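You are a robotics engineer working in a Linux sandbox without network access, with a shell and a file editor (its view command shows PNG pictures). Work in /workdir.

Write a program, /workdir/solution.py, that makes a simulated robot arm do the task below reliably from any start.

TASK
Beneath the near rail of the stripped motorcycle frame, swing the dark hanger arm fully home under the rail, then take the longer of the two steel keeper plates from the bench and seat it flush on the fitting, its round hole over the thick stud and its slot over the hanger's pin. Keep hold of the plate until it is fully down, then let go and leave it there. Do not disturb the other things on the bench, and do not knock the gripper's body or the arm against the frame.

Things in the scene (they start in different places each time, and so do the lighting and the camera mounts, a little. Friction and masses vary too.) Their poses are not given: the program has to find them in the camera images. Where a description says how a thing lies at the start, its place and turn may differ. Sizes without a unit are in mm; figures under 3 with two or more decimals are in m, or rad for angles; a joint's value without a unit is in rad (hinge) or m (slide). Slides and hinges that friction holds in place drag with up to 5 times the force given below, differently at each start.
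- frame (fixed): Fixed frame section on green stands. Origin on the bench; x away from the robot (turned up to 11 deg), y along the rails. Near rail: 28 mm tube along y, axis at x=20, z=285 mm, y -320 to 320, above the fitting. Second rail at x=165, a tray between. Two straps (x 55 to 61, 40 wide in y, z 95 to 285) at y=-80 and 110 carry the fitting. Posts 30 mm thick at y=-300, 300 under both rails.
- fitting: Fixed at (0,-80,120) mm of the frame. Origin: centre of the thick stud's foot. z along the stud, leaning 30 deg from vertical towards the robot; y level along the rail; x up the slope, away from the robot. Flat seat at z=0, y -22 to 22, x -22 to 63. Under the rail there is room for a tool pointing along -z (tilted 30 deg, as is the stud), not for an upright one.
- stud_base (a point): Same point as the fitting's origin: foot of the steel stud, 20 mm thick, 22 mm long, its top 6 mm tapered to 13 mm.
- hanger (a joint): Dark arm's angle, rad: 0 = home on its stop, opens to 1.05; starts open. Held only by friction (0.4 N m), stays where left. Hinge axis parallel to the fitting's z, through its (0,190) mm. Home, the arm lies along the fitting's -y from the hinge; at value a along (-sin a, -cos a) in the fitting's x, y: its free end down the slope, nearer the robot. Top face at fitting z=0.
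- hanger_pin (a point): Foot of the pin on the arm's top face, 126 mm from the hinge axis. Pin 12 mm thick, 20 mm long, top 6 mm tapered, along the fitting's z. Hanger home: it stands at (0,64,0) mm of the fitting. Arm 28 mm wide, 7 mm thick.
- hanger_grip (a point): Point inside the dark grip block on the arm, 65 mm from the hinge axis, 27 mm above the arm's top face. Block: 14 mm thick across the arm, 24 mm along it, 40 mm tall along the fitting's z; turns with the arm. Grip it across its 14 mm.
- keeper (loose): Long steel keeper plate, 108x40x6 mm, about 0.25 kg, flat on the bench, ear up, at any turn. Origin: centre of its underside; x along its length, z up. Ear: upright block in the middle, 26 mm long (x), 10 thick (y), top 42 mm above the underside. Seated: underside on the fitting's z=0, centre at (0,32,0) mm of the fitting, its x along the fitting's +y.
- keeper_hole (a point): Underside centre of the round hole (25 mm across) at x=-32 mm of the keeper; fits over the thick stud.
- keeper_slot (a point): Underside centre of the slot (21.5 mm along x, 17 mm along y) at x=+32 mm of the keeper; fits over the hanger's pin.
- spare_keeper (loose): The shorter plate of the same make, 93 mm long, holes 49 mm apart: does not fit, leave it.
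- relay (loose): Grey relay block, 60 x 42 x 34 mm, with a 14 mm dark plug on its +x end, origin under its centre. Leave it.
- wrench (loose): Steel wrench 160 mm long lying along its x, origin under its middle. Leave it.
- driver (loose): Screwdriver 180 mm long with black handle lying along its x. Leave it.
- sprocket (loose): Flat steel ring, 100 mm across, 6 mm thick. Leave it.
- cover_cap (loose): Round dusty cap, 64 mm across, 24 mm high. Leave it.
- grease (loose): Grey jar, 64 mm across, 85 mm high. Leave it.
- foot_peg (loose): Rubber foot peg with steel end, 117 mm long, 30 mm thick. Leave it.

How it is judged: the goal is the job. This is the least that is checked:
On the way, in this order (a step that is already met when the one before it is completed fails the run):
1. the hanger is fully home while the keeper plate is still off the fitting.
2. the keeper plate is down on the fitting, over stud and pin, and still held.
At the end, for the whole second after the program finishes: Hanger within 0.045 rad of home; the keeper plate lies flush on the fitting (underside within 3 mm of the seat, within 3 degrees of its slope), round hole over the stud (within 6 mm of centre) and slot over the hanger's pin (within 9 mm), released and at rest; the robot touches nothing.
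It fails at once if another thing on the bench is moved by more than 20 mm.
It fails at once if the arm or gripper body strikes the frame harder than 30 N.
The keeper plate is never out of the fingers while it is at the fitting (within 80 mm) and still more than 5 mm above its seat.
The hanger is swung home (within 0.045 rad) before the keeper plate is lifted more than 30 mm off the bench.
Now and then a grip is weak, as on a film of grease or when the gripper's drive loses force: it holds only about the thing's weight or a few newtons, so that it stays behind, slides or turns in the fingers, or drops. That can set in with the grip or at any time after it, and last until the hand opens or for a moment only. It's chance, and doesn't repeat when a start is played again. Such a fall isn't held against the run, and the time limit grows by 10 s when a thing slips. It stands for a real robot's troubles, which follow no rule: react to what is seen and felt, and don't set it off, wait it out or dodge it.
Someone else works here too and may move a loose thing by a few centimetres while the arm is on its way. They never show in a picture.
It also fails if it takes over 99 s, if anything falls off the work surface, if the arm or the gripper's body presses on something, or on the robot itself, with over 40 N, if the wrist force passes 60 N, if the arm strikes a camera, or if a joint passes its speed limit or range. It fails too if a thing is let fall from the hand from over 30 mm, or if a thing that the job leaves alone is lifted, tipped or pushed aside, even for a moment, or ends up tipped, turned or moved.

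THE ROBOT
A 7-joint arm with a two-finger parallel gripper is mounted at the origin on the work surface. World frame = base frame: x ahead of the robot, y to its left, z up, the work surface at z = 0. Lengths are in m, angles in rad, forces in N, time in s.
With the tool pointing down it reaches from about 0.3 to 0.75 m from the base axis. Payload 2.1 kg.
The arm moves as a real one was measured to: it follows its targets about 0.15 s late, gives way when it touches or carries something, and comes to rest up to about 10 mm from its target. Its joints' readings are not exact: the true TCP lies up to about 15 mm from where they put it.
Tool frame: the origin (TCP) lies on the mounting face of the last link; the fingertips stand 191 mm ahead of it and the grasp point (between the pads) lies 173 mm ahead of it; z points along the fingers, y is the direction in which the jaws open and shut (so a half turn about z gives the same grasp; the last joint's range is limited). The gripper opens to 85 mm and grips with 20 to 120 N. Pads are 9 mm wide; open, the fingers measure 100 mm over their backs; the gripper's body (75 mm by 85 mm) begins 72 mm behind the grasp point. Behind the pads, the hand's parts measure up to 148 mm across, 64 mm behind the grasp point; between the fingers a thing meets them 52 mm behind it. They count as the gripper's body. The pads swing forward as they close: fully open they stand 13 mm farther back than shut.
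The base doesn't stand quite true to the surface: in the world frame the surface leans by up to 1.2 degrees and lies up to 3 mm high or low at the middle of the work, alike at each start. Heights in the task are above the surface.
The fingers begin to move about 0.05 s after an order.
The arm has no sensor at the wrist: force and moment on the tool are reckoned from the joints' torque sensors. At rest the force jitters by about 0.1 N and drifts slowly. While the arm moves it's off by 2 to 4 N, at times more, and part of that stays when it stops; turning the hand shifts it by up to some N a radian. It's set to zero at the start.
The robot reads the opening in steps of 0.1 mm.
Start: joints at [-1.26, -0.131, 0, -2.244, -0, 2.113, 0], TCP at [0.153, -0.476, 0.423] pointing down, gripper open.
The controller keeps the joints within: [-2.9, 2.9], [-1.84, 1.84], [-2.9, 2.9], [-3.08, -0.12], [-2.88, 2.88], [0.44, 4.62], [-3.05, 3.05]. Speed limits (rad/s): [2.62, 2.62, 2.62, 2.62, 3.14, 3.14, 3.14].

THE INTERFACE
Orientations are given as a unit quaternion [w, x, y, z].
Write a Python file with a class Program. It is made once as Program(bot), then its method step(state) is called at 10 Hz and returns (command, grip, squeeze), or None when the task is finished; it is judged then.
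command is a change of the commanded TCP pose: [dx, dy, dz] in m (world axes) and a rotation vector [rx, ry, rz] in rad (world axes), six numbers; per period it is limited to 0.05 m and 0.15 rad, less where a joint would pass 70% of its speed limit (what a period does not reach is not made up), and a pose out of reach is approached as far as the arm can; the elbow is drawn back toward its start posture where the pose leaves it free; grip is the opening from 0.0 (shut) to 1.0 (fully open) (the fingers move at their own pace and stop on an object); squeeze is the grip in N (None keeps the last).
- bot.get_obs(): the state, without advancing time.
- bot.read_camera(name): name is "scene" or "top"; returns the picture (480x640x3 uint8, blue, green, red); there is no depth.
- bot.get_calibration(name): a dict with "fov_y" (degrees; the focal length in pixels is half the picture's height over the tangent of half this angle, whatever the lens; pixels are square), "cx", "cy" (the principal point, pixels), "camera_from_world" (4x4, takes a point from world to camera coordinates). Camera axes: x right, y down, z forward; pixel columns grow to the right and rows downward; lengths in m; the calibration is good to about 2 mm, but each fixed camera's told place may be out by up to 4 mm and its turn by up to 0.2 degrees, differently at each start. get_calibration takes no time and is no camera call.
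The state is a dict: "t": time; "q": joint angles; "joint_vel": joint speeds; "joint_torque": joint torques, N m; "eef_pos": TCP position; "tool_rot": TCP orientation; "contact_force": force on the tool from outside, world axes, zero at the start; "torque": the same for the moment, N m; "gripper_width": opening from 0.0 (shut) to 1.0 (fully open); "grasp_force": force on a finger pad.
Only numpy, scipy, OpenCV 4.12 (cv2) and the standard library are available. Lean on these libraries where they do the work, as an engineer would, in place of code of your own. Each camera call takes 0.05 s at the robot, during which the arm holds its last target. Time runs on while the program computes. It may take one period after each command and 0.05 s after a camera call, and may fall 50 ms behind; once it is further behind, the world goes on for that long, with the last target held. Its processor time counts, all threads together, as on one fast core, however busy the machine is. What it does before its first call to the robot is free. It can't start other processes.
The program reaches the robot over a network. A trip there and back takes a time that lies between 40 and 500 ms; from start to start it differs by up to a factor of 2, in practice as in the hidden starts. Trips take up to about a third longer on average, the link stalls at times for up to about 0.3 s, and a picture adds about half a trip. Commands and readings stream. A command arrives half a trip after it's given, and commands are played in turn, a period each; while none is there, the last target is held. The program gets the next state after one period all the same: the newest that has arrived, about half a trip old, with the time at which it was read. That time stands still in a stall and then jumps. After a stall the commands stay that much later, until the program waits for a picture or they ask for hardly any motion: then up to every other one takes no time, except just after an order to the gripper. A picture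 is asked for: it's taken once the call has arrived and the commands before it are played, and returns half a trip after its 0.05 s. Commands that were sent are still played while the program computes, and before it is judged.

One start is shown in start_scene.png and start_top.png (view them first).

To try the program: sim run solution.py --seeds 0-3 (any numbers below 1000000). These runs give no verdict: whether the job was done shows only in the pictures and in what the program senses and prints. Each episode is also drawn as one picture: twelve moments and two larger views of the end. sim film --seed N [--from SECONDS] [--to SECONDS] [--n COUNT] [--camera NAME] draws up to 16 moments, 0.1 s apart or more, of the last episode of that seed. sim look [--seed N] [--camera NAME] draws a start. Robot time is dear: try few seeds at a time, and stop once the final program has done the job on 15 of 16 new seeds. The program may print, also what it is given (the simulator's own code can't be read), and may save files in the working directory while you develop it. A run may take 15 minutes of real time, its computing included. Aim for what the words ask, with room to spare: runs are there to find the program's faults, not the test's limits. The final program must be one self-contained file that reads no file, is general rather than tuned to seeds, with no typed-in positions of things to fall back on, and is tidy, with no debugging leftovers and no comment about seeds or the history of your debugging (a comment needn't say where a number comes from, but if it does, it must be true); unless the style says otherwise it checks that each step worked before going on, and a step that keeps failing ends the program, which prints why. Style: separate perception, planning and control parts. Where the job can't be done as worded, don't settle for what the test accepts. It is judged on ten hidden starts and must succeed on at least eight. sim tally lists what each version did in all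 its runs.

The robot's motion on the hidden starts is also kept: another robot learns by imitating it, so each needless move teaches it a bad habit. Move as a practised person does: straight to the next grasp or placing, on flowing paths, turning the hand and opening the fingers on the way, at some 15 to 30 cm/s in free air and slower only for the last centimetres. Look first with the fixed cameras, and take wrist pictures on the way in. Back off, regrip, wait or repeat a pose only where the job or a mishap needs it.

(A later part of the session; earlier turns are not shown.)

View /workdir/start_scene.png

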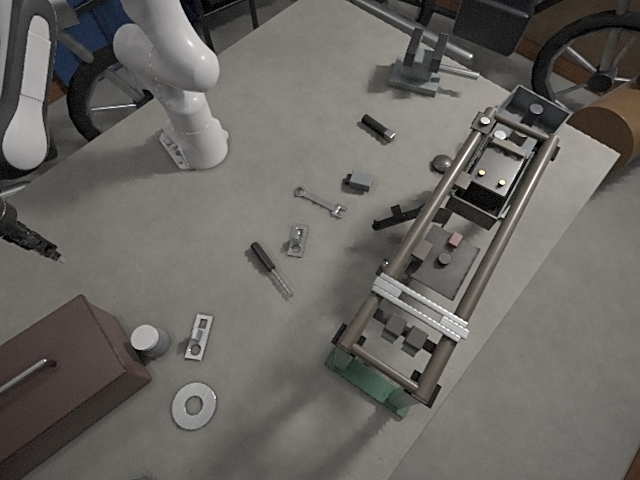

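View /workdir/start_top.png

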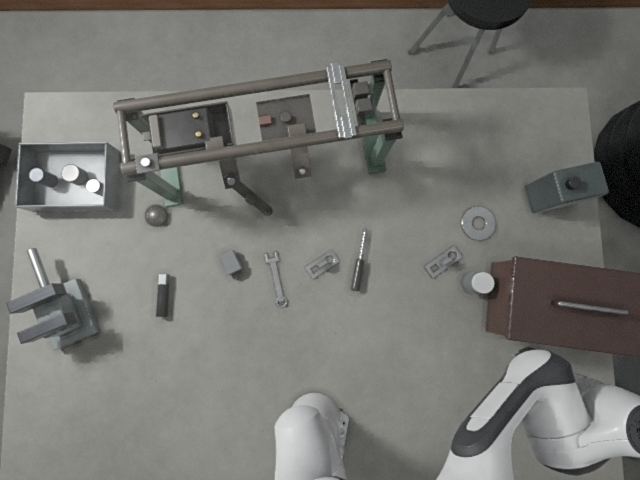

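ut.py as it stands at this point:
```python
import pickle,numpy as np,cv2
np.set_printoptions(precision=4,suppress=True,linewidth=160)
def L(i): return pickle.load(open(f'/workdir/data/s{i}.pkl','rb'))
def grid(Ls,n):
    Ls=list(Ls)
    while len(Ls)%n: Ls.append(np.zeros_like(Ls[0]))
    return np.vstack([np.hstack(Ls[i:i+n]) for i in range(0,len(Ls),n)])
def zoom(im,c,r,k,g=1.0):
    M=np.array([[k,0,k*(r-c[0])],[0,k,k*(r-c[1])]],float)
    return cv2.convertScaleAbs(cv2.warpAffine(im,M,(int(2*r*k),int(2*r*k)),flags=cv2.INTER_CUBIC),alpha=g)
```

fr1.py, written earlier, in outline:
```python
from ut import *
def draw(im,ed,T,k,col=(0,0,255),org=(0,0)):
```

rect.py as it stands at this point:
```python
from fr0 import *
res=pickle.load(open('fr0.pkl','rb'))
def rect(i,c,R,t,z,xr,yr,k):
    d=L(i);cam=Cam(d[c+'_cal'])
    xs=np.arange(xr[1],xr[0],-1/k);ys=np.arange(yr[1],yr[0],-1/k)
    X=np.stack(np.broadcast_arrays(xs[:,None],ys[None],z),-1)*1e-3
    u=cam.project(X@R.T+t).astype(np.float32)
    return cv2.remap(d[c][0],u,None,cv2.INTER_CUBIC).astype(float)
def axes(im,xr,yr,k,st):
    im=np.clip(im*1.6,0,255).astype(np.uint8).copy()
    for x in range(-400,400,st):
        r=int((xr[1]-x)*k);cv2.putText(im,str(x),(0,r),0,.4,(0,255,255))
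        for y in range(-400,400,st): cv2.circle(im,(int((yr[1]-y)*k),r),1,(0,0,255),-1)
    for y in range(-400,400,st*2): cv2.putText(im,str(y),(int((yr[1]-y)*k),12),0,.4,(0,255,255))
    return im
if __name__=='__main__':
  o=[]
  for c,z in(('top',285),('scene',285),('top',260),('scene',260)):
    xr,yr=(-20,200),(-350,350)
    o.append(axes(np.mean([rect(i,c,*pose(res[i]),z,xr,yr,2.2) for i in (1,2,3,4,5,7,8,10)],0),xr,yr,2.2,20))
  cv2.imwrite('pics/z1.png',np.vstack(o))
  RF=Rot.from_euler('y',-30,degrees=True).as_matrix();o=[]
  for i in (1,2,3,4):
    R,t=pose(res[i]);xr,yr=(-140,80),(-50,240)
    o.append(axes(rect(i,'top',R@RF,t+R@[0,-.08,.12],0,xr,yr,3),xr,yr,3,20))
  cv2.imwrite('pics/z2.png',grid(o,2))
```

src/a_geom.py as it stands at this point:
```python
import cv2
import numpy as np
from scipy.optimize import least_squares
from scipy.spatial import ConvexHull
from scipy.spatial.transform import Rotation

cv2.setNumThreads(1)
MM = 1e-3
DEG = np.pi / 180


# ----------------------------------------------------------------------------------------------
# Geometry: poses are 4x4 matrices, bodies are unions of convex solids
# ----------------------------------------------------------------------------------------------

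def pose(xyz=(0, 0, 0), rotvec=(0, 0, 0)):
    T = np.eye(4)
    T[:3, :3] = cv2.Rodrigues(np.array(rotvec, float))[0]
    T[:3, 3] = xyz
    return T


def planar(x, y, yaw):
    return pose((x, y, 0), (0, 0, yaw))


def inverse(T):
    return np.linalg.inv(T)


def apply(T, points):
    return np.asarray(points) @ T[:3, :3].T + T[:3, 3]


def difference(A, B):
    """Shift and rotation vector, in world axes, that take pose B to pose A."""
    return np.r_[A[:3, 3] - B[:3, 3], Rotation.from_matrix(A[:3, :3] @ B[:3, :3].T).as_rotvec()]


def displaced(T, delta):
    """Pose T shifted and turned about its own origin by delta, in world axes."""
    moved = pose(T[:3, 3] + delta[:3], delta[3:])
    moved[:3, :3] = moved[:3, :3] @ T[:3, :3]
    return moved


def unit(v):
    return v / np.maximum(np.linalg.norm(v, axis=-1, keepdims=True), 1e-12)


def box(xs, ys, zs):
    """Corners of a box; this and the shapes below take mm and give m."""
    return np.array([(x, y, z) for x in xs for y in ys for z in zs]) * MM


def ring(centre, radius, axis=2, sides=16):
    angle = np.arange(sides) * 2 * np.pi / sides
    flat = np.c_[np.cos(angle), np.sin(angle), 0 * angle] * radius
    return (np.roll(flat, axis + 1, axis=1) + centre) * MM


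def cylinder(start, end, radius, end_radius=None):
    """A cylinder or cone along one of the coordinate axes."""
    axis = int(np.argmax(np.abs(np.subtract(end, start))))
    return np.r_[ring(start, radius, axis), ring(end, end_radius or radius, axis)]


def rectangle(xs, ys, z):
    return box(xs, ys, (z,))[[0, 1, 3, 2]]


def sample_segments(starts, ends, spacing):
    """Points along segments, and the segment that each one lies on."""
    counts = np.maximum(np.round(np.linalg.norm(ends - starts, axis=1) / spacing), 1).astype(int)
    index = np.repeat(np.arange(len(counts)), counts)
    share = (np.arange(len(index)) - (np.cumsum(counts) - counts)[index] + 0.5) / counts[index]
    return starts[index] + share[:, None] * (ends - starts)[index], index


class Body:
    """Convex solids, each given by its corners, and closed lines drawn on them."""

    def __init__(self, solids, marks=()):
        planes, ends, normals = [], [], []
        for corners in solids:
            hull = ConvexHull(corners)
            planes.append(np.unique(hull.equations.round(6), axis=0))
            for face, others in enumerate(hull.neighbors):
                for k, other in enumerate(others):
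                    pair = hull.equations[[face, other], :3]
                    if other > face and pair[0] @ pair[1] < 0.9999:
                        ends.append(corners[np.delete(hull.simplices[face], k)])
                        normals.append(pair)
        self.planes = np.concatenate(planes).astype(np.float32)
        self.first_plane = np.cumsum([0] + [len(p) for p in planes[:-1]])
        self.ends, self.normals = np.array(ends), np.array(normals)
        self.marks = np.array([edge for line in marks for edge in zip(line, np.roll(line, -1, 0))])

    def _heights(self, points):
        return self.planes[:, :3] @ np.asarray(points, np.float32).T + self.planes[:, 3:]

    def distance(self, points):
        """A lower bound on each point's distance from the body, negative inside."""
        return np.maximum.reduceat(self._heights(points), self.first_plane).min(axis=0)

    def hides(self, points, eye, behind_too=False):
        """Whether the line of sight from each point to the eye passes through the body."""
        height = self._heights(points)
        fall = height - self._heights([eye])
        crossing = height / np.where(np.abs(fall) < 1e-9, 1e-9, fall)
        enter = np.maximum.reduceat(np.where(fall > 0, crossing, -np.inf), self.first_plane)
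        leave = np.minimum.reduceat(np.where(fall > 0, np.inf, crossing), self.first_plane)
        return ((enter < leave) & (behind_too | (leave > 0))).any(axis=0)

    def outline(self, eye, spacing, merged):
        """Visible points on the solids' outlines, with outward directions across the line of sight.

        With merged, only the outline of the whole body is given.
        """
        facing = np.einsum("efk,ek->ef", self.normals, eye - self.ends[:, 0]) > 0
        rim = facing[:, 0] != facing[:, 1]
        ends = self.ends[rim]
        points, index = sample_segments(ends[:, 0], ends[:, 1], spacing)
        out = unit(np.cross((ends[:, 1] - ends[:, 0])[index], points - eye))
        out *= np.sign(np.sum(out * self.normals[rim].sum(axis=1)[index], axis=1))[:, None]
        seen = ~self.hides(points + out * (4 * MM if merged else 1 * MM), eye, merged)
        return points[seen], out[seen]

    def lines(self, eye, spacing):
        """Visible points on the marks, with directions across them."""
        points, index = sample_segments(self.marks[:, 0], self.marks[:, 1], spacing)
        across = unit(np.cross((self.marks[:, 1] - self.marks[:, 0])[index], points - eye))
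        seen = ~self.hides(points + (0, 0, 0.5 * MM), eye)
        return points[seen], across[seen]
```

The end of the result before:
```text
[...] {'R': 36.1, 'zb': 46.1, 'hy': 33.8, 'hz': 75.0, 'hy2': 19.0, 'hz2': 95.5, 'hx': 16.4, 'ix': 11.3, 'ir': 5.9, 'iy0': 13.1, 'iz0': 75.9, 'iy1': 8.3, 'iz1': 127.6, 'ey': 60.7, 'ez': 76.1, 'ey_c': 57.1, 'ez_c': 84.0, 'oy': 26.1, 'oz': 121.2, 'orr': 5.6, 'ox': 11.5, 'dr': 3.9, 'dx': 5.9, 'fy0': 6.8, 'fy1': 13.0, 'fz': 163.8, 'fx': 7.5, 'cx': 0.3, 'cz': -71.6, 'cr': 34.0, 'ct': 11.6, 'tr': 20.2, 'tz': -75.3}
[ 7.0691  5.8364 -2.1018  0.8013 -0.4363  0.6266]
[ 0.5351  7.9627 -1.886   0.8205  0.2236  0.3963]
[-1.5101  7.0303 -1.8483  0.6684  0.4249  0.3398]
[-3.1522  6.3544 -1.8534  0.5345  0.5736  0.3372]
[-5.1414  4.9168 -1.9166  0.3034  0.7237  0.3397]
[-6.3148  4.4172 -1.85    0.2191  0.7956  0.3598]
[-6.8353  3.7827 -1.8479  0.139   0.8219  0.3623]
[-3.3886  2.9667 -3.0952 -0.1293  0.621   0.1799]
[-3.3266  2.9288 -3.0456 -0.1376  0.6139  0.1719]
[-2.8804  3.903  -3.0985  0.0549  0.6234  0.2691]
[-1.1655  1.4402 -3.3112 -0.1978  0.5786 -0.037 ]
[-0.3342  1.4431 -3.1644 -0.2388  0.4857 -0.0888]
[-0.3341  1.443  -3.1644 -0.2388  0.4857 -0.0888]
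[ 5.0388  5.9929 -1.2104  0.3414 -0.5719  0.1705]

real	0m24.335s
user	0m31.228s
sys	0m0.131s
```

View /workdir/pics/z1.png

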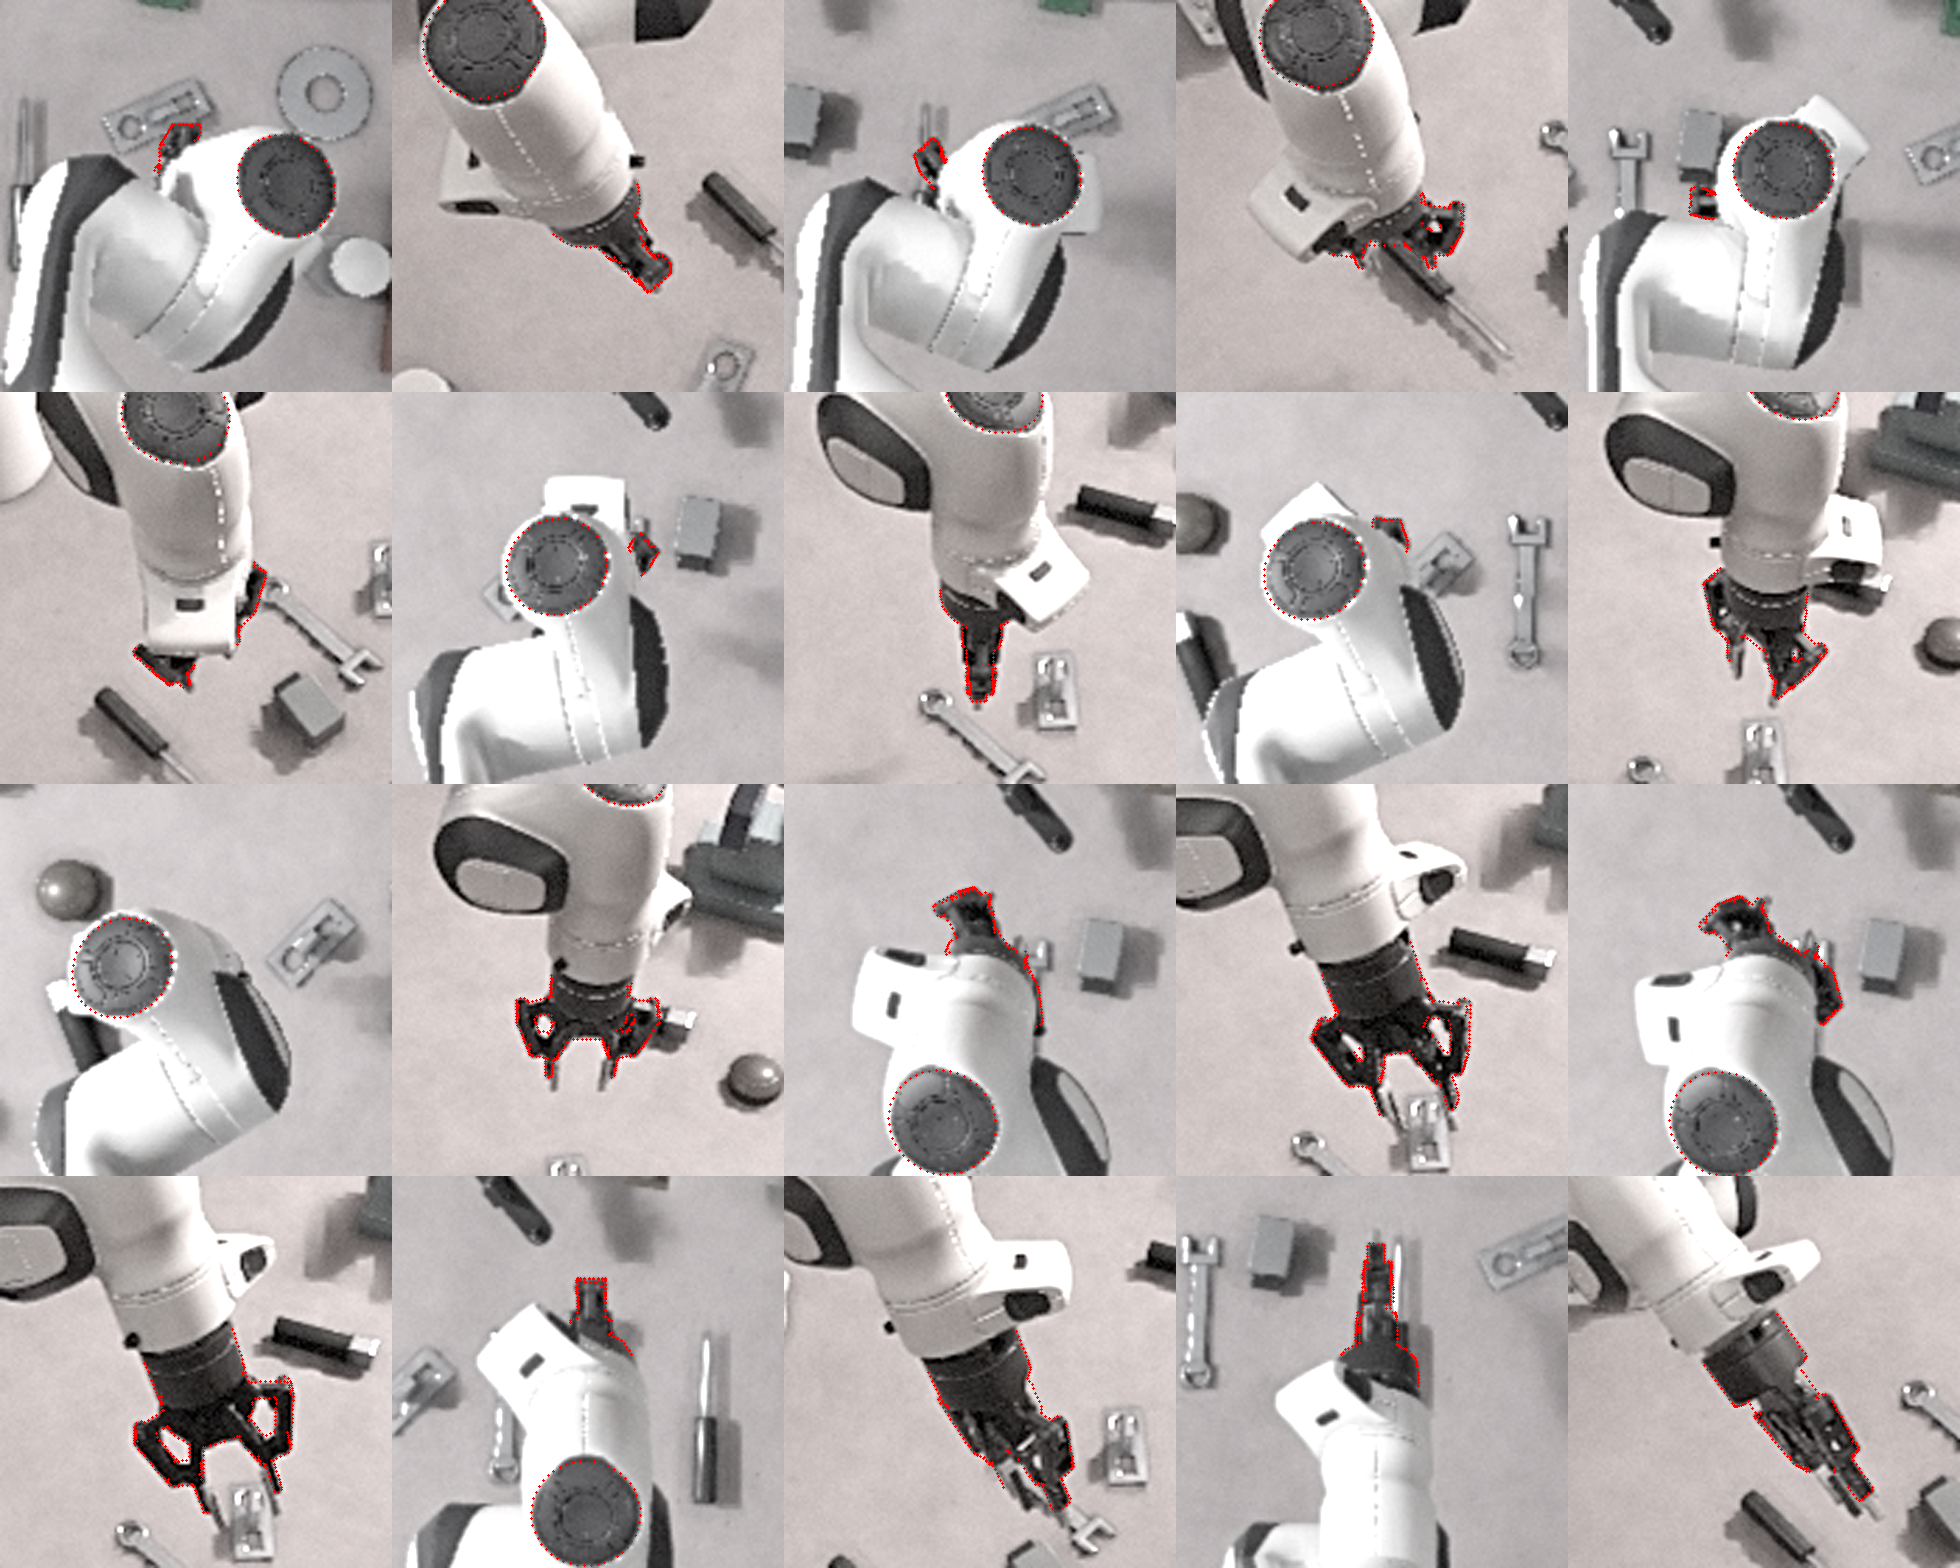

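```bash
cd /workdir; sed -i 's/^        planes, ends, normals = \[\], \[\], \[\]/        self.solids = solids\n&/' src/a_geom.py
cat > src/b_models.py <<'E'


# ----------------------------------------------------------------------------------------------
# Models: sizes are from the task's description or were measured in camera pictures
# ----------------------------------------------------------------------------------------------

FITTING = pose((0, -80 * MM, 120 * MM), (0, -30 * DEG, 0))      # in the frame
HINGE = FITTING @ pose((0, 190 * MM, 0))                        # in the frame
SEATED = FITTING @ planar(0, 32 * MM, 90 * DEG)                 # the keeper, in the frame
RED_BLOCK = np.array([92, -10, 259]) * MM                       # on the frame's tray
HANGER_OPEN = 1.05
HANGER_GRIP = np.array([0, -65, 27]) * MM                       # in the hanger
STUD_LENGTH = 22 * MM
PLATE_TOP = 6 * MM
EAR_THICKNESS = 10 * MM
BLOCK_THICKNESS = 14 * MM

FRAME_OUTLINE = Body(
    [cylinder((x, -320, 285), (x, 320, 285), 14) for x in (20, 165)]
    + [cylinder((25, y, 285), (160, y, 285), 9) for y in (-310, 310)]
    + [box((20, 60), (y - 20, y + 20), (282, 288)) for y in (-80, 110)]
    + [box((82, 102), (-25, 5), (248, 260)),
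       apply(FITTING, box((-22, 63), (-22, 22), (-6, 0))),
       apply(FITTING, box((-22, 63), (168, 212), (-13, -7))),
       apply(FITTING, cylinder((0, 190, 1), (0, 190, 5), 10))])
FRAME_FILLING = Body(
    [box((55, 61), (y - 20, y + 20), (95, 282)) for y in (-80, 110)]
    + [box((43, 143), (-120, 4), (241, 244)), box((42, 142), (75, 255), (190, 284)),
       box((5, 180), (-200, -155), (295, 312)), box((35, 150), (-250, -205), (250, 290)),
       box((0, 45), (245, 300), (290, 320))])
FRAME_STANDS = Body(
    [box((x - 15, x + 15), (y - 15, y + 15), (0, 255)) for x in (20, 165) for y in (-300, 300)]
    + [box((x - 22, x + 22), (y - 20, y + 20), (250, 272)) for x in (20, 165) for y in (-300, 300)]
    + [box((-30, 215), (y - 25, y + 25), (0, 14)) for y in (-300, 300)])
STUD = Body([apply(FITTING, cylinder((0, 0, 0), (0, 0, 22), 10))])
FRAME = Body(FRAME_OUTLINE.solids + FRAME_FILLING.solids + FRAME_STANDS.solids + STUD.solids)

HANGER = Body([np.r_[cylinder((0, 0, -7), (0, 0, 0), 14), cylinder((0, -126, -7), (0, -126, 0), 14)],
               box((-7, 7), (-77, -53), (0, 40)), cylinder((0, -126, 0), (0, -126, 18), 6)])


def hanger_pose(frame, angle):
    return frame @ HINGE @ planar(0, 0, -angle)


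def plate_body(length, hole_x):
    return Body([box((-length / 2, length / 2), (-20, 20), (3.5, 4)), box((-13, 13), (-5, 5), (6, 42))],
                [rectangle((-length / 2, length / 2), (-20, 20), 4), ring((-hole_x, 0, 4), 12.5),
                 rectangle((hole_x - 10.75, hole_x + 10.75), (-8.5, 8.5), 4),
                 rectangle((-13, 13), (-5, 5), 42)])


KEEPER = plate_body(108, 32)
SPARE = plate_body(93, 24.5)

STROKE = 85 * MM
GRASP_POINT = pose((0, 0, 173 * MM))                            # in the tool frame
FINGERTIP = 18 * MM                                             # ahead of the grasp point
JOINT_RANGE = np.array([[-2.9, 2.9], [-1.84, 1.84], [-2.9, 2.9], [-3.08, -0.12],
                        [-2.88, 2.88], [0.44, 4.62], [-3.05, 3.05]])
JOINT_ORIGINS = [pose((a, 0, 0), (alpha * DEG, 0, 0)) @ pose((0, 0, d)) for a, d, alpha in (
    (0, 0.333, 0), (0, 0, -90), (0, 0.316, 90), (0.0825, 0, 90), (-0.0825, 0.384, -90), (0, 0, 90),
    (0.088, 0, 90))]
FLANGE = pose((0, 0, 0.107))


class ArmPose:
    """Poses of the arm's parts at given joint angles."""

    def __init__(self, q):
        self.q, self.joints, T = q, [], np.eye(4)
        for origin, angle in zip(JOINT_ORIGINS, q):
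            T = T @ origin @ planar(0, 0, angle)
            self.joints.append(T)
        self.forearm = self.joints[4]
        self.wrist = self.joints[5] @ JOINT_ORIGINS[6]
        self.tool = T @ FLANGE
        self.hand = self.tool @ GRASP_POINT

    def jacobian(self):
        """Of the grasp point's motion."""
        joints = np.array(self.joints)
        axes = joints[:, :3, 2]
        return np.c_[np.cross(axes, self.hand[:3, 3] - joints[:, :3, 3]), axes].T

    def links(self):
        return [(FOREARM, self.forearm), (WRIST, self.wrist), (LAST_LINK, self.tool)]


FOREARM = Body([cylinder((0, 0, -400), (0, 0, -200), 60), box((-45, 45), (45, 128), (-260, 48))])
WRIST = Body([cylinder((0, 0, -60), (0, 0, 55), 44), cylinder((-88, -60, 0), (-88, 52, 0), 48),
              box((-88, 0), (-40, 45), (-45, 45))])
WRIST_CAP = Body([np.r_[apply(pose((0.3 * MM, 0, -71.6 * MM), (0, -11.6 * DEG, 0)), ring((0, 0, 0), 34, 2, 24)),
                        ring((0, 0, -75.3), 20)]])
LAST_LINK = Body([cylinder((0, 0, -55), (0, 0, 0), 44),
                  apply(planar(0, 0, 45 * DEG), box((0, 88), (-32, 32), (-55, -7)))])


@lru_cache(None)
def gripper_bodies(opening_mm):
    """The gripper's dark parts and its bright fingertips, in the tool frame, up to half open."""
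    def link(a, b, radius, half_width):
        return np.concatenate([ring((x, *end), radius, 0, 8) for end in (a, b) for x in (-half_width, half_width)])

    y, shut = opening_mm / 2, (42.5 - opening_mm) / 32.2
    z, elbow = 2 * shut, (60.7 - 3.6 * shut, 76.1 + 7.9 * shut)
    finger = [link((13.1, 75.9), (y + 8.3, 127.6 + z), 5.9, 11.3), link((31, 67), elbow, 3.9, 5.9),
              link(elbow, (y + 26.1, 121.2 + z), 5.6, 11.5),
              link((y + 26.1, 121.2 + z), (y + 8.3, 125.2 + z), 5, 11.5),
              box((-7.5, 7.5), (y + 6.8, y + 13), (128, 163.8 + z))]
    body = [cylinder((0, 0, 0), (0, 0, 46.1), 36.1),
            np.r_[box((-16.4, 16.4), (-33.8, 33.8), (50, 75)), box((-16.4, 16.4), (-19, 19), (95.5,))]]
    tip = box((-7, 7), (y, y + 7), (136, 189 + z))
    return Body(body + finger + [part * (1, -1, 1) for part in finger]), Body([tip, tip * (1, -1, 1)])
E
sed -i 's/^import cv2$/from functools import lru_cache\n\nimport cv2/' src/a_geom.py
cat > src/d_percep.py <<'E'


def pixel_shifts(reach):
    steps = np.arange(-reach, reach + 0.5)
    return np.stack(np.meshgrid(steps, steps), -1).reshape(-1, 2)


def outline_edges(picture, body, T, occluders=(), dark=False, spacing=4 * MM):
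    eye = apply(inverse(T), picture.camera.eye)
    return Edges(picture, T, *body.outline(eye, spacing, dark), occluders, dark, 10.0 if dark else 6.0)


def plate_edges(picture, body, T, occluders):
    eye = apply(inverse(T), picture.camera.eye)
    return Edges(picture, T, *body.lines(eye, 3 * MM), occluders, contrast=4.0)


def agreement(edges, poses):
    """Mean over the model's points of how well the picture's edges run along the model's: -1 to 1."""
    scores = [np.zeros(0)]
    for e, T in zip(edges, poses):
        if len(e):
            pixels, normals = e.place(T)
            across = e.response(pixels[None], normals)[0] ** 2
            along = e.picture.slope(pixels[None], normals[:, ::-1] * (1, -1))[0] ** 2
            scores.append((across - along) / (across + along + e.contrast ** 2))
    scores = np.concatenate(scores)
    return scores.sum() / (len(scores) + 10)


class Perception:
    """Keeps the estimates of the bench, frame, hanger and the errors of cameras and joints."""

    def __init__(self, calibrations):
        self.cameras = {name: Camera(c) for name, c in calibrations.items()}
        self.bench = self.frame = self.hanger_angle = None
        self.joint_errors, self.joint_spread = np.zeros(7), np.eye(7) * 0.6 * DEG
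        self.pictures, self.q, self.opening = [], None, None

    def take_in(self, images, q, opening):
        self.pictures = [Picture(self.cameras[name], images[name]) for name in self.cameras]
        self.q, self.opening = q, opening

    def arm(self, q):
        return ArmPose(q + self.joint_errors)

    def _robot_bodies(self):
        arm = self.arm(self.q)
        return arm.links() + [(part, arm.tool) for part in gripper_bodies(round(self.opening / MM))]

    def _fixed_bodies(self):
        return [(FRAME, self.frame), (HANGER, hanger_pose(self.frame, self.hanger_angle))]

    def find_frame(self):
        """Place the frame by its red block and rails, then fit it, the bench and the cameras."""
        top = self.pictures[0]
        blue, green, red = cv2.split(cv2.GaussianBlur(top.image.astype(np.float32), (0, 0), 1.5))
        redness = red - green - np.abs(green - blue)
        redness -= cv2.blur(redness, (31, 31))
        redness = cv2.GaussianBlur(redness, (0, 0), 2)
        rows, columns = np.nonzero(redness == cv2.dilate(redness, np.ones((21, 21))))
        guesses = []
        for k in np.argsort(-redness[rows, columns])[:3]:
            block = top.camera.back_project(np.array([columns[k], rows[k]]), np.eye(4), RED_BLOCK[2])
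            edges = outline_edges(top, FRAME_OUTLINE, pose(block - RED_BLOCK), spacing=10 * MM)
            for yaw in np.arange(-14, 14.1, 0.5) * DEG:
                x, y, _ = block - apply(planar(0, 0, yaw), RED_BLOCK)
                guesses.append((edges.support(planar(x, y, yaw), pixel_shifts(1)).max() / len(edges), x, y, yaw))
        start = np.r_[max(guesses)[1:], np.zeros(15)]
        middle = pose((start[0], start[1], 0))

        def bench_of(p):
            return middle @ pose((0, 0, p[3]), (p[4], p[5], 0)) @ inverse(middle)

        def poses_of(p):
            for picture, error in zip(self.pictures, p[6:].reshape(2, 6)):
                picture.camera.correct(error)
            return [bench_of(p) @ planar(*p[:3])] * 2

        T = poses_of(start)[0]
        edges = [outline_edges(p, FRAME_OUTLINE, T, [(FRAME_FILLING, T)], spacing=6 * MM) for p in self.pictures]
        spread = np.r_[0.05, 0.05, 0.1, 3 * MM, 0.6 * DEG, 0.6 * DEG, ([3 * MM] * 3 + [0.15 * DEG] * 3) * 2]
        best, _ = fit(edges, poses_of, start, start, spread, (5, 3, 1.5))
        self.bench, self.frame = bench_of(best), poses_of(best)[0]
        return agreement(edges, poses_of(best)) > 0.4

    def find_hanger(self):
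        """The hanger's angle, or None if too little of it shows."""
        occluders = [(FRAME, self.frame)] + self._robot_bodies()

        def edges_at(angle):
            return [outline_edges(p, HANGER, hanger_pose(self.frame, angle), occluders, True, 3 * MM)
                    for p in self.pictures]

        def poses_of(p):
            return [hanger_pose(self.frame, p[0])] * 2

        scores = []
        for rough in np.arange(0, HANGER_OPEN + 0.2, 0.2):
            edges = edges_at(rough)
            scores += [(agreement(edges, poses_of([a])), a) for a in rough + np.arange(-0.1, 0.1, 0.02)]
        start = np.array(max(scores)[1:])
        edges = edges_at(start[0])
        best, _ = fit(edges, poses_of, start, start, [0.1], (2, 1.5))
        return best[0] if agreement(edges, poses_of(best)) > 0.3 else None

    def find_hand(self):
        """Refine the joints' errors from the gripper's outline and the wrist's dark cap."""
        arm = self.arm(self.q)
        dark_parts, tips = gripper_bodies(round(self.opening / MM))
        occluders = arm.links() + [(tips, arm.tool), (FRAME, self.frame)]
        edges = ([outline_edges(p, dark_parts, arm.tool, occluders, True) for p in self.pictures]
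                 + [outline_edges(p, WRIST_CAP, arm.wrist, (), True) for p in self.pictures])

        def poses_of(errors):
            moved = ArmPose(self.q + errors)
            return [moved.tool] * 2 + [moved.wrist] * 2

        spread = np.linalg.cholesky(self.joint_spread @ self.joint_spread.T + np.eye(7) * (0.1 * DEG) ** 2)
        trials = self.joint_errors + np.r_[np.zeros((1, 7)), np.random.default_rng(0).normal(size=(60, 7))] @ spread.T
        start = max(trials, key=lambda errors: sum(e.support(T)[0] for e, T in zip(edges, poses_of(errors))))
        best, spread = fit(edges, poses_of, start, self.joint_errors, spread, (6, 3, 1.5))
        if agreement(edges, poses_of(best)) < 0.4:
            return False
        self.joint_errors, self.joint_spread = best, spread
        return True

    def _plate_candidates(self, xs, ys, occluders, count):
        """Places and turns on the bench, within xs and ys, where the edges look most like a plate."""
        cell = 2.5 * MM
        grid = np.stack(np.broadcast_arrays(np.arange(xs[0] - 0.06, xs[1] + 0.06, cell)[None],
                                            np.arange(ys[0] - 0.06, ys[1] + 0.06, cell)[:, None], 4 * MM), -1)
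        field = 0
        for picture in self.pictures:
            hidden = np.zeros(picture.grey.shape, np.uint8)
            for body, T in occluders:
                for corners in body.solids:
                    pixels = picture.camera.project(apply(T, corners)).round().astype(np.int32)
                    cv2.fillConvexPoly(hidden, cv2.convexHull(pixels), 1)
            pixels = picture.camera.project(apply(self.bench, grid)).astype(np.float32)
            dy, dx = np.gradient(cv2.remap(picture.grey, pixels, None, cv2.INTER_LINEAR))
            seen = 1 - cv2.remap(cv2.dilate(hidden, np.ones((3, 3))), pixels, None, cv2.INTER_NEAREST)
            field = field + np.dstack([dx * dx - dy * dy, 2 * dx * dy]) * (seen / (dx * dx + dy * dy + 9))[..., None]
        field = cv2.GaussianBlur(field.astype(np.float32), (0, 0), 0.7)
        yaws, maps = np.arange(0, 180, 7.5) * DEG, []
        for yaw in yaws:
            template = np.zeros((49, 49, 2), np.float32)
            for body in (KEEPER, SPARE):
                marks = apply(planar(0, 0, yaw), body.marks[body.marks[:, 0, 2] < PLATE_TOP])
                points, index = sample_segments(marks[:, 0], marks[:, 1], cell)
                tx, ty = unit(marks[:, 1] - marks[:, 0])[index, :2].T
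                for side in (1, -1):
                    column, row = (side * points[:, :2] / cell + 24).round().astype(int).T
                    np.add.at(template, (row, column), np.c_[ty * ty - tx * tx, -2 * tx * ty])
            maps.append(cv2.matchTemplate(field, template, cv2.TM_CCORR))
        score, turn = np.max(maps, axis=0), np.argmax(maps, axis=0)
        rows, columns = np.nonzero(score == cv2.dilate(score, np.ones((15, 15))))
        order = np.argsort(-score[rows, columns])[:count]
        return [(*grid[r + 24, c + 24, :2], yaws[turn[r, c]]) for r, c in zip(rows[order], columns[order])]

    def _fit_plate(self, body, start, occluders):
        def poses_of(p):
            return [self.bench @ planar(*p)] * 2

        edges = [plate_edges(p, body, poses_of(start)[0], occluders) for p in self.pictures]
        slides = [start + (s * np.cos(start[2]), s * np.sin(start[2]), 0) for s in np.arange(-8, 9, 2) * MM]
        start = max(slides, key=lambda p: agreement(edges, poses_of(p)))
        best, _ = fit(edges, poses_of, start, start, [5 * MM, 5 * MM, 5 * DEG], (2, 1.2))
        return agreement(edges, poses_of(best)), poses_of(best)[0]

    def find_plates(self, xs, ys, count):
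        """Plates lying ear up within xs and ys: how well each fits as keeper and as spare, and its pose."""
        occluders = self._fixed_bodies() + self._robot_bodies()
        plates = []
        for x, y, yaw in self._plate_candidates(xs, ys, occluders, count):
            fits = [[self._fit_plate(body, np.array([x, y, yaw + flip]), occluders) for flip in (0, np.pi)]
                    for body in (KEEPER, SPARE)]
            plates.append(fits)
        return plates
E
cat > tp.py <<'E'
from ut import *;import time,glob
exec(''.join(open(f).read() for f in sorted(glob.glob('src/[a-d]_*.py'))))
import fr1
out=[]
for i in range(12):
    d=L(i);t=[time.process_time()];P=Perception({c:d[c+'_cal'] for c in('top','scene')});P.take_in({c:d[c][0] for c in('top','scene')},d['obs']['q'],.042)
    ok=P.find_frame();t.append(time.process_time());P.hanger_angle=P.find_hanger();t.append(time.process_time())
    pl=P.find_plates((.25,.7),(-.45,.45),5);t.append(time.process_time())
    print(i,ok,P.frame[:3,3],(difference(P.bench,np.eye(4))[3:]/DEG).round(2),P.hanger_angle,np.diff(t).round(2))
    for f in pl: print('    ',np.array([[a[0] for a in b] for b in f]).ravel().round(2),f[0][0][1][:2,3].round(3),(inverse(P.frame)@f[0][0][1])[:2,3].round(3))
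    for f in pl[:2]:
        s,T,b=max(((a[0],a[1],b) for ff,b in zip(f,(KEEPER,SPARE)) for a in ff),key=lambda a:a[0])
        for pc in P.pictures:
            e=plate_edges(pc,b,T,P._fixed_bodies());u=pc.camera.project(T[:3,3]);z=zoom(pc.image,u,28,4.5,1.5)
            for p in (e.place(T)[0]-u+28)*4.5: cv2.circle(z,tuple(p.round().astype(int).tolist()),0,(0,0,255) if b is KEEPER else (255,0,0),-1)
            out.append(z)
cv2.imwrite('pics/z1.png',grid(out,8))
E
OMP_NUM_THREADS=1 python3 tp.py
```

View /workdir/pics/z1.png

```text
0 True [ 0.5792 -0.0495 -0.0011] [0.3  0.13 0.  ] 0.8679944439342095 [0.09 0.04 0.34]
     [0.43 0.44 0.63 0.57] [ 0.416 -0.26 ] [-0.124 -0.236]
     [0.33 0.36 0.37 0.41] [ 0.374 -0.108] [-0.191 -0.094]
     [0.36 0.36 0.28 0.31] [0.433 0.376] [-0.219  0.394]
     [0.32 0.31 0.33 0.33] [0.415 0.378] [-0.236  0.392]
     [0.26 0.24 0.27 0.28] [0.397 0.403] [-0.258  0.414]
1 True [ 0.6487  0.0234 -0.0033] [0.38 0.1  0.  ] 0.6103399968779403 [0.09 0.04 0.33]
     [0.45 0.48 0.62 0.68] [0.435 0.021] [-0.212  0.032]
     [0.38 0.35 0.44 0.44] [0.316 0.409] [-0.266  0.434]
     [0.55 0.48 0.38 0.42] [0.461 0.336] [-0.135  0.339]
     [0.33 0.35 0.32 0.33] [ 0.382 -0.102] [-0.284 -0.081]
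     [0.18 0.21 0.19 0.22] [ 0.564 -0.1  ] [-0.103 -0.109]
2 True [ 0.6681  0.0326 -0.0015] [ 0.5  -0.01  0.  ] 0.7588655855273108 [0.08 0.04 0.33]
     [0.34 0.35 0.42 0.41] [ 0.371 -0.134] [-0.269 -0.208]
     [0.33 0.31 0.39 0.38] [0.324 0.425] [-0.399  0.338]
     [0.39 0.46 0.3  0.29] [ 0.478 -0.246] [-0.147 -0.304]
     [0.36 0.34 0.34 0.36] [0.44  0.196] [-0.25   0.128]
     [0.28 0.29 0.27 0.28] [0.418 0.098] [-0.257  0.028]
3 True [ 0.5854  0.0459 -0.0014] [0.39 0.06 0.  ] 0.4982985591117301 [0.08 0.04 0.32]
     [0.31 0.32 0.37 0.37] [0.355 0.425] [-0.218  0.386]
     [0.57 0.49 0.36 0.41] [ 0.4   -0.333] [-0.197 -0.373]
     [0.34 0.32 0.4  0.39] [ 0.364 -0.154] [-0.228 -0.193]
     [0.34 0.35 0.36 0.35] [0.382 0.407] [-0.192  0.367]
     [0.24 0.27 0.23 0.21] [0.364 0.129] [-0.218  0.09 ]
4 True [ 0.6222 -0.0275 -0.0026] [0.53 0.08 0.  ] 0.7596592084853523 [0.08 0.03 0.33]
     [0.43 0.44 0.52 0.55] [0.378 0.277] [-0.287  0.264]
     [0.35 0.31 0.41 0.4 ] [ 0.397 -0.117] [-0.209 -0.122]
     [0.3  0.29 0.36 0.36] [0.351 0.401] [-0.333  0.383]
     [0.53 0.49 0.39 0.38] [0.428 0.083] [-0.208  0.08 ]
     [0.22 0.2  0.21 0.21] [0.371 0.172] [-0.279  0.16 ]
5 True [ 0.6468  0.1533 -0.001 ] [0.28 0.12 0.  ] 0.4801234203437232 [0.08 0.04 0.32]
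     [0.38 0.39 0.39 0.38] [ 0.374 -0.098] [-0.252 -0.272]
     [0.36 0.35 0.36 0.34] [0.369 0.448] [-0.3    0.271]
     [0.33 0.36 0.37 0.41] [0.398 0.257] [-0.257  0.083]
     [0.57 0.64 0.5  0.44] [ 0.548 -0.011] [-0.086 -0.172]
     [0.22 0.22 0.26 0.25] [ 0.432 -0.193] [-0.186 -0.362]
6 True [ 0.5986  0.0562 -0.0014] [ 0.31 -0.1   0.  ] 0.9497839138310611 [0.08 0.04 0.34]
     [0.69 0.61 0.47 0.46] [ 0.45  -0.102] [-0.142 -0.164]
     [0.42 0.41 0.59 0.64] [0.42  0.291] [-0.189  0.227]
     [0.32 0.34 0.41 0.42] [ 0.312 -0.031] [-0.282 -0.099]
     [0.3  0.3  0.39 0.38] [0.342 0.437] [-0.273  0.37 ]
     [0.26 0.24 0.24 0.21] [0.431 0.132] [-0.171  0.069]
7 True [ 0.5213 -0.0852 -0.0022] [0.29 0.03 0.  ] 0.6349626396208422 [0.08 0.04 0.33]
     [0.31 0.29 0.37 0.39] [ 0.297 -0.092] [-0.224  0.023]
     [0.34 0.36 0.45 0.38] [ 0.433 -0.238] [-0.108 -0.139]
     [0.2  0.18 0.24 0.21] [ 0.381 -0.167] [-0.15  -0.062]
     [0.29 0.31 0.37 0.38] [0.383 0.424] [-0.069  0.523]
     [0.47 0.47 0.38 0.41] [0.491 0.092] [-0.006  0.18 ]
8 True [ 0.551   0.1031 -0.0014] [0.46 0.05 0.  ] 0.8894717362506662 [0.08 0.04 0.34]
     [0.47 0.5  0.61 0.73] [ 0.402 -0.23 ] [-0.182 -0.316]
     [0.31 0.32 0.39 0.41] [ 0.329 -0.162] [-0.248 -0.242]
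     [0.3  0.31 0.38 0.39] [0.293 0.439] [-0.223  0.36 ]
     [0.64 0.73 0.54 0.52] [ 0.492 -0.047] [-0.074 -0.143]
     [0.27 0.27 0.27 0.29] [0.419 0.121] [-0.13   0.031]
9 True [0.6126 0.1027 0.0022] [-0.35  0.3   0.  ] 0.7557755657733419 [0.08 0.04 0.33]
     [0.66 0.58 0.47 0.45] [ 0.513 -0.225] [-0.057 -0.338]
     [0.33 0.31 0.48 0.4 ] [0.423 0.007] [-0.176 -0.119]
     [0.37 0.37 0.36 0.36] [0.387 0.389] [-0.26   0.256]
     [0.3  0.3  0.34 0.37] [ 0.371 -0.12 ] [-0.212 -0.252]
     [0.27 0.31 0.28 0.3 ] [0.381 0.414] [-0.269  0.279]
10 True [ 0.5378 -0.1242 -0.0028] [0.47 0.12 0.  ] 0.7707452937649515 [0.08 0.04 0.34]
     [0.67 0.76 0.52 0.52] [0.39 0.3 ] [-0.168  0.417]
     [0.43 0.49 0.57 0.67] [ 0.396 -0.195] [-0.138 -0.077]
     [0.3  0.31 0.32 0.31] [ 0.329 -0.097] [-0.209  0.017]
     [0.29 0.26 0.27 0.22] [0.379 0.443] [-0.186  0.559]
     [0.24 0.26 0.22 0.26] [0.358 0.299] [-0.2    0.414]
11 True [ 0.6542 -0.0474 -0.0026] [0.19 0.26 0.  ] 0.5277284908065163 [0.09 0.04 0.34]
     [0.78 0.68 0.54 0.52] [0.552 0.209] [-0.143  0.236]
     [0.49 0.48 0.73 0.66] [ 0.43  -0.219] [-0.193 -0.206]
     [0.33 0.3  0.39 0.4 ] [ 0.307 -0.166] [-0.323 -0.175]
     [0.31 0.32 0.31 0.31] [0.352 0.396] [-0.373  0.387]
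     [0.27 0.33 0.24 0.31] [0.326 0.379] [-0.395  0.365]
```

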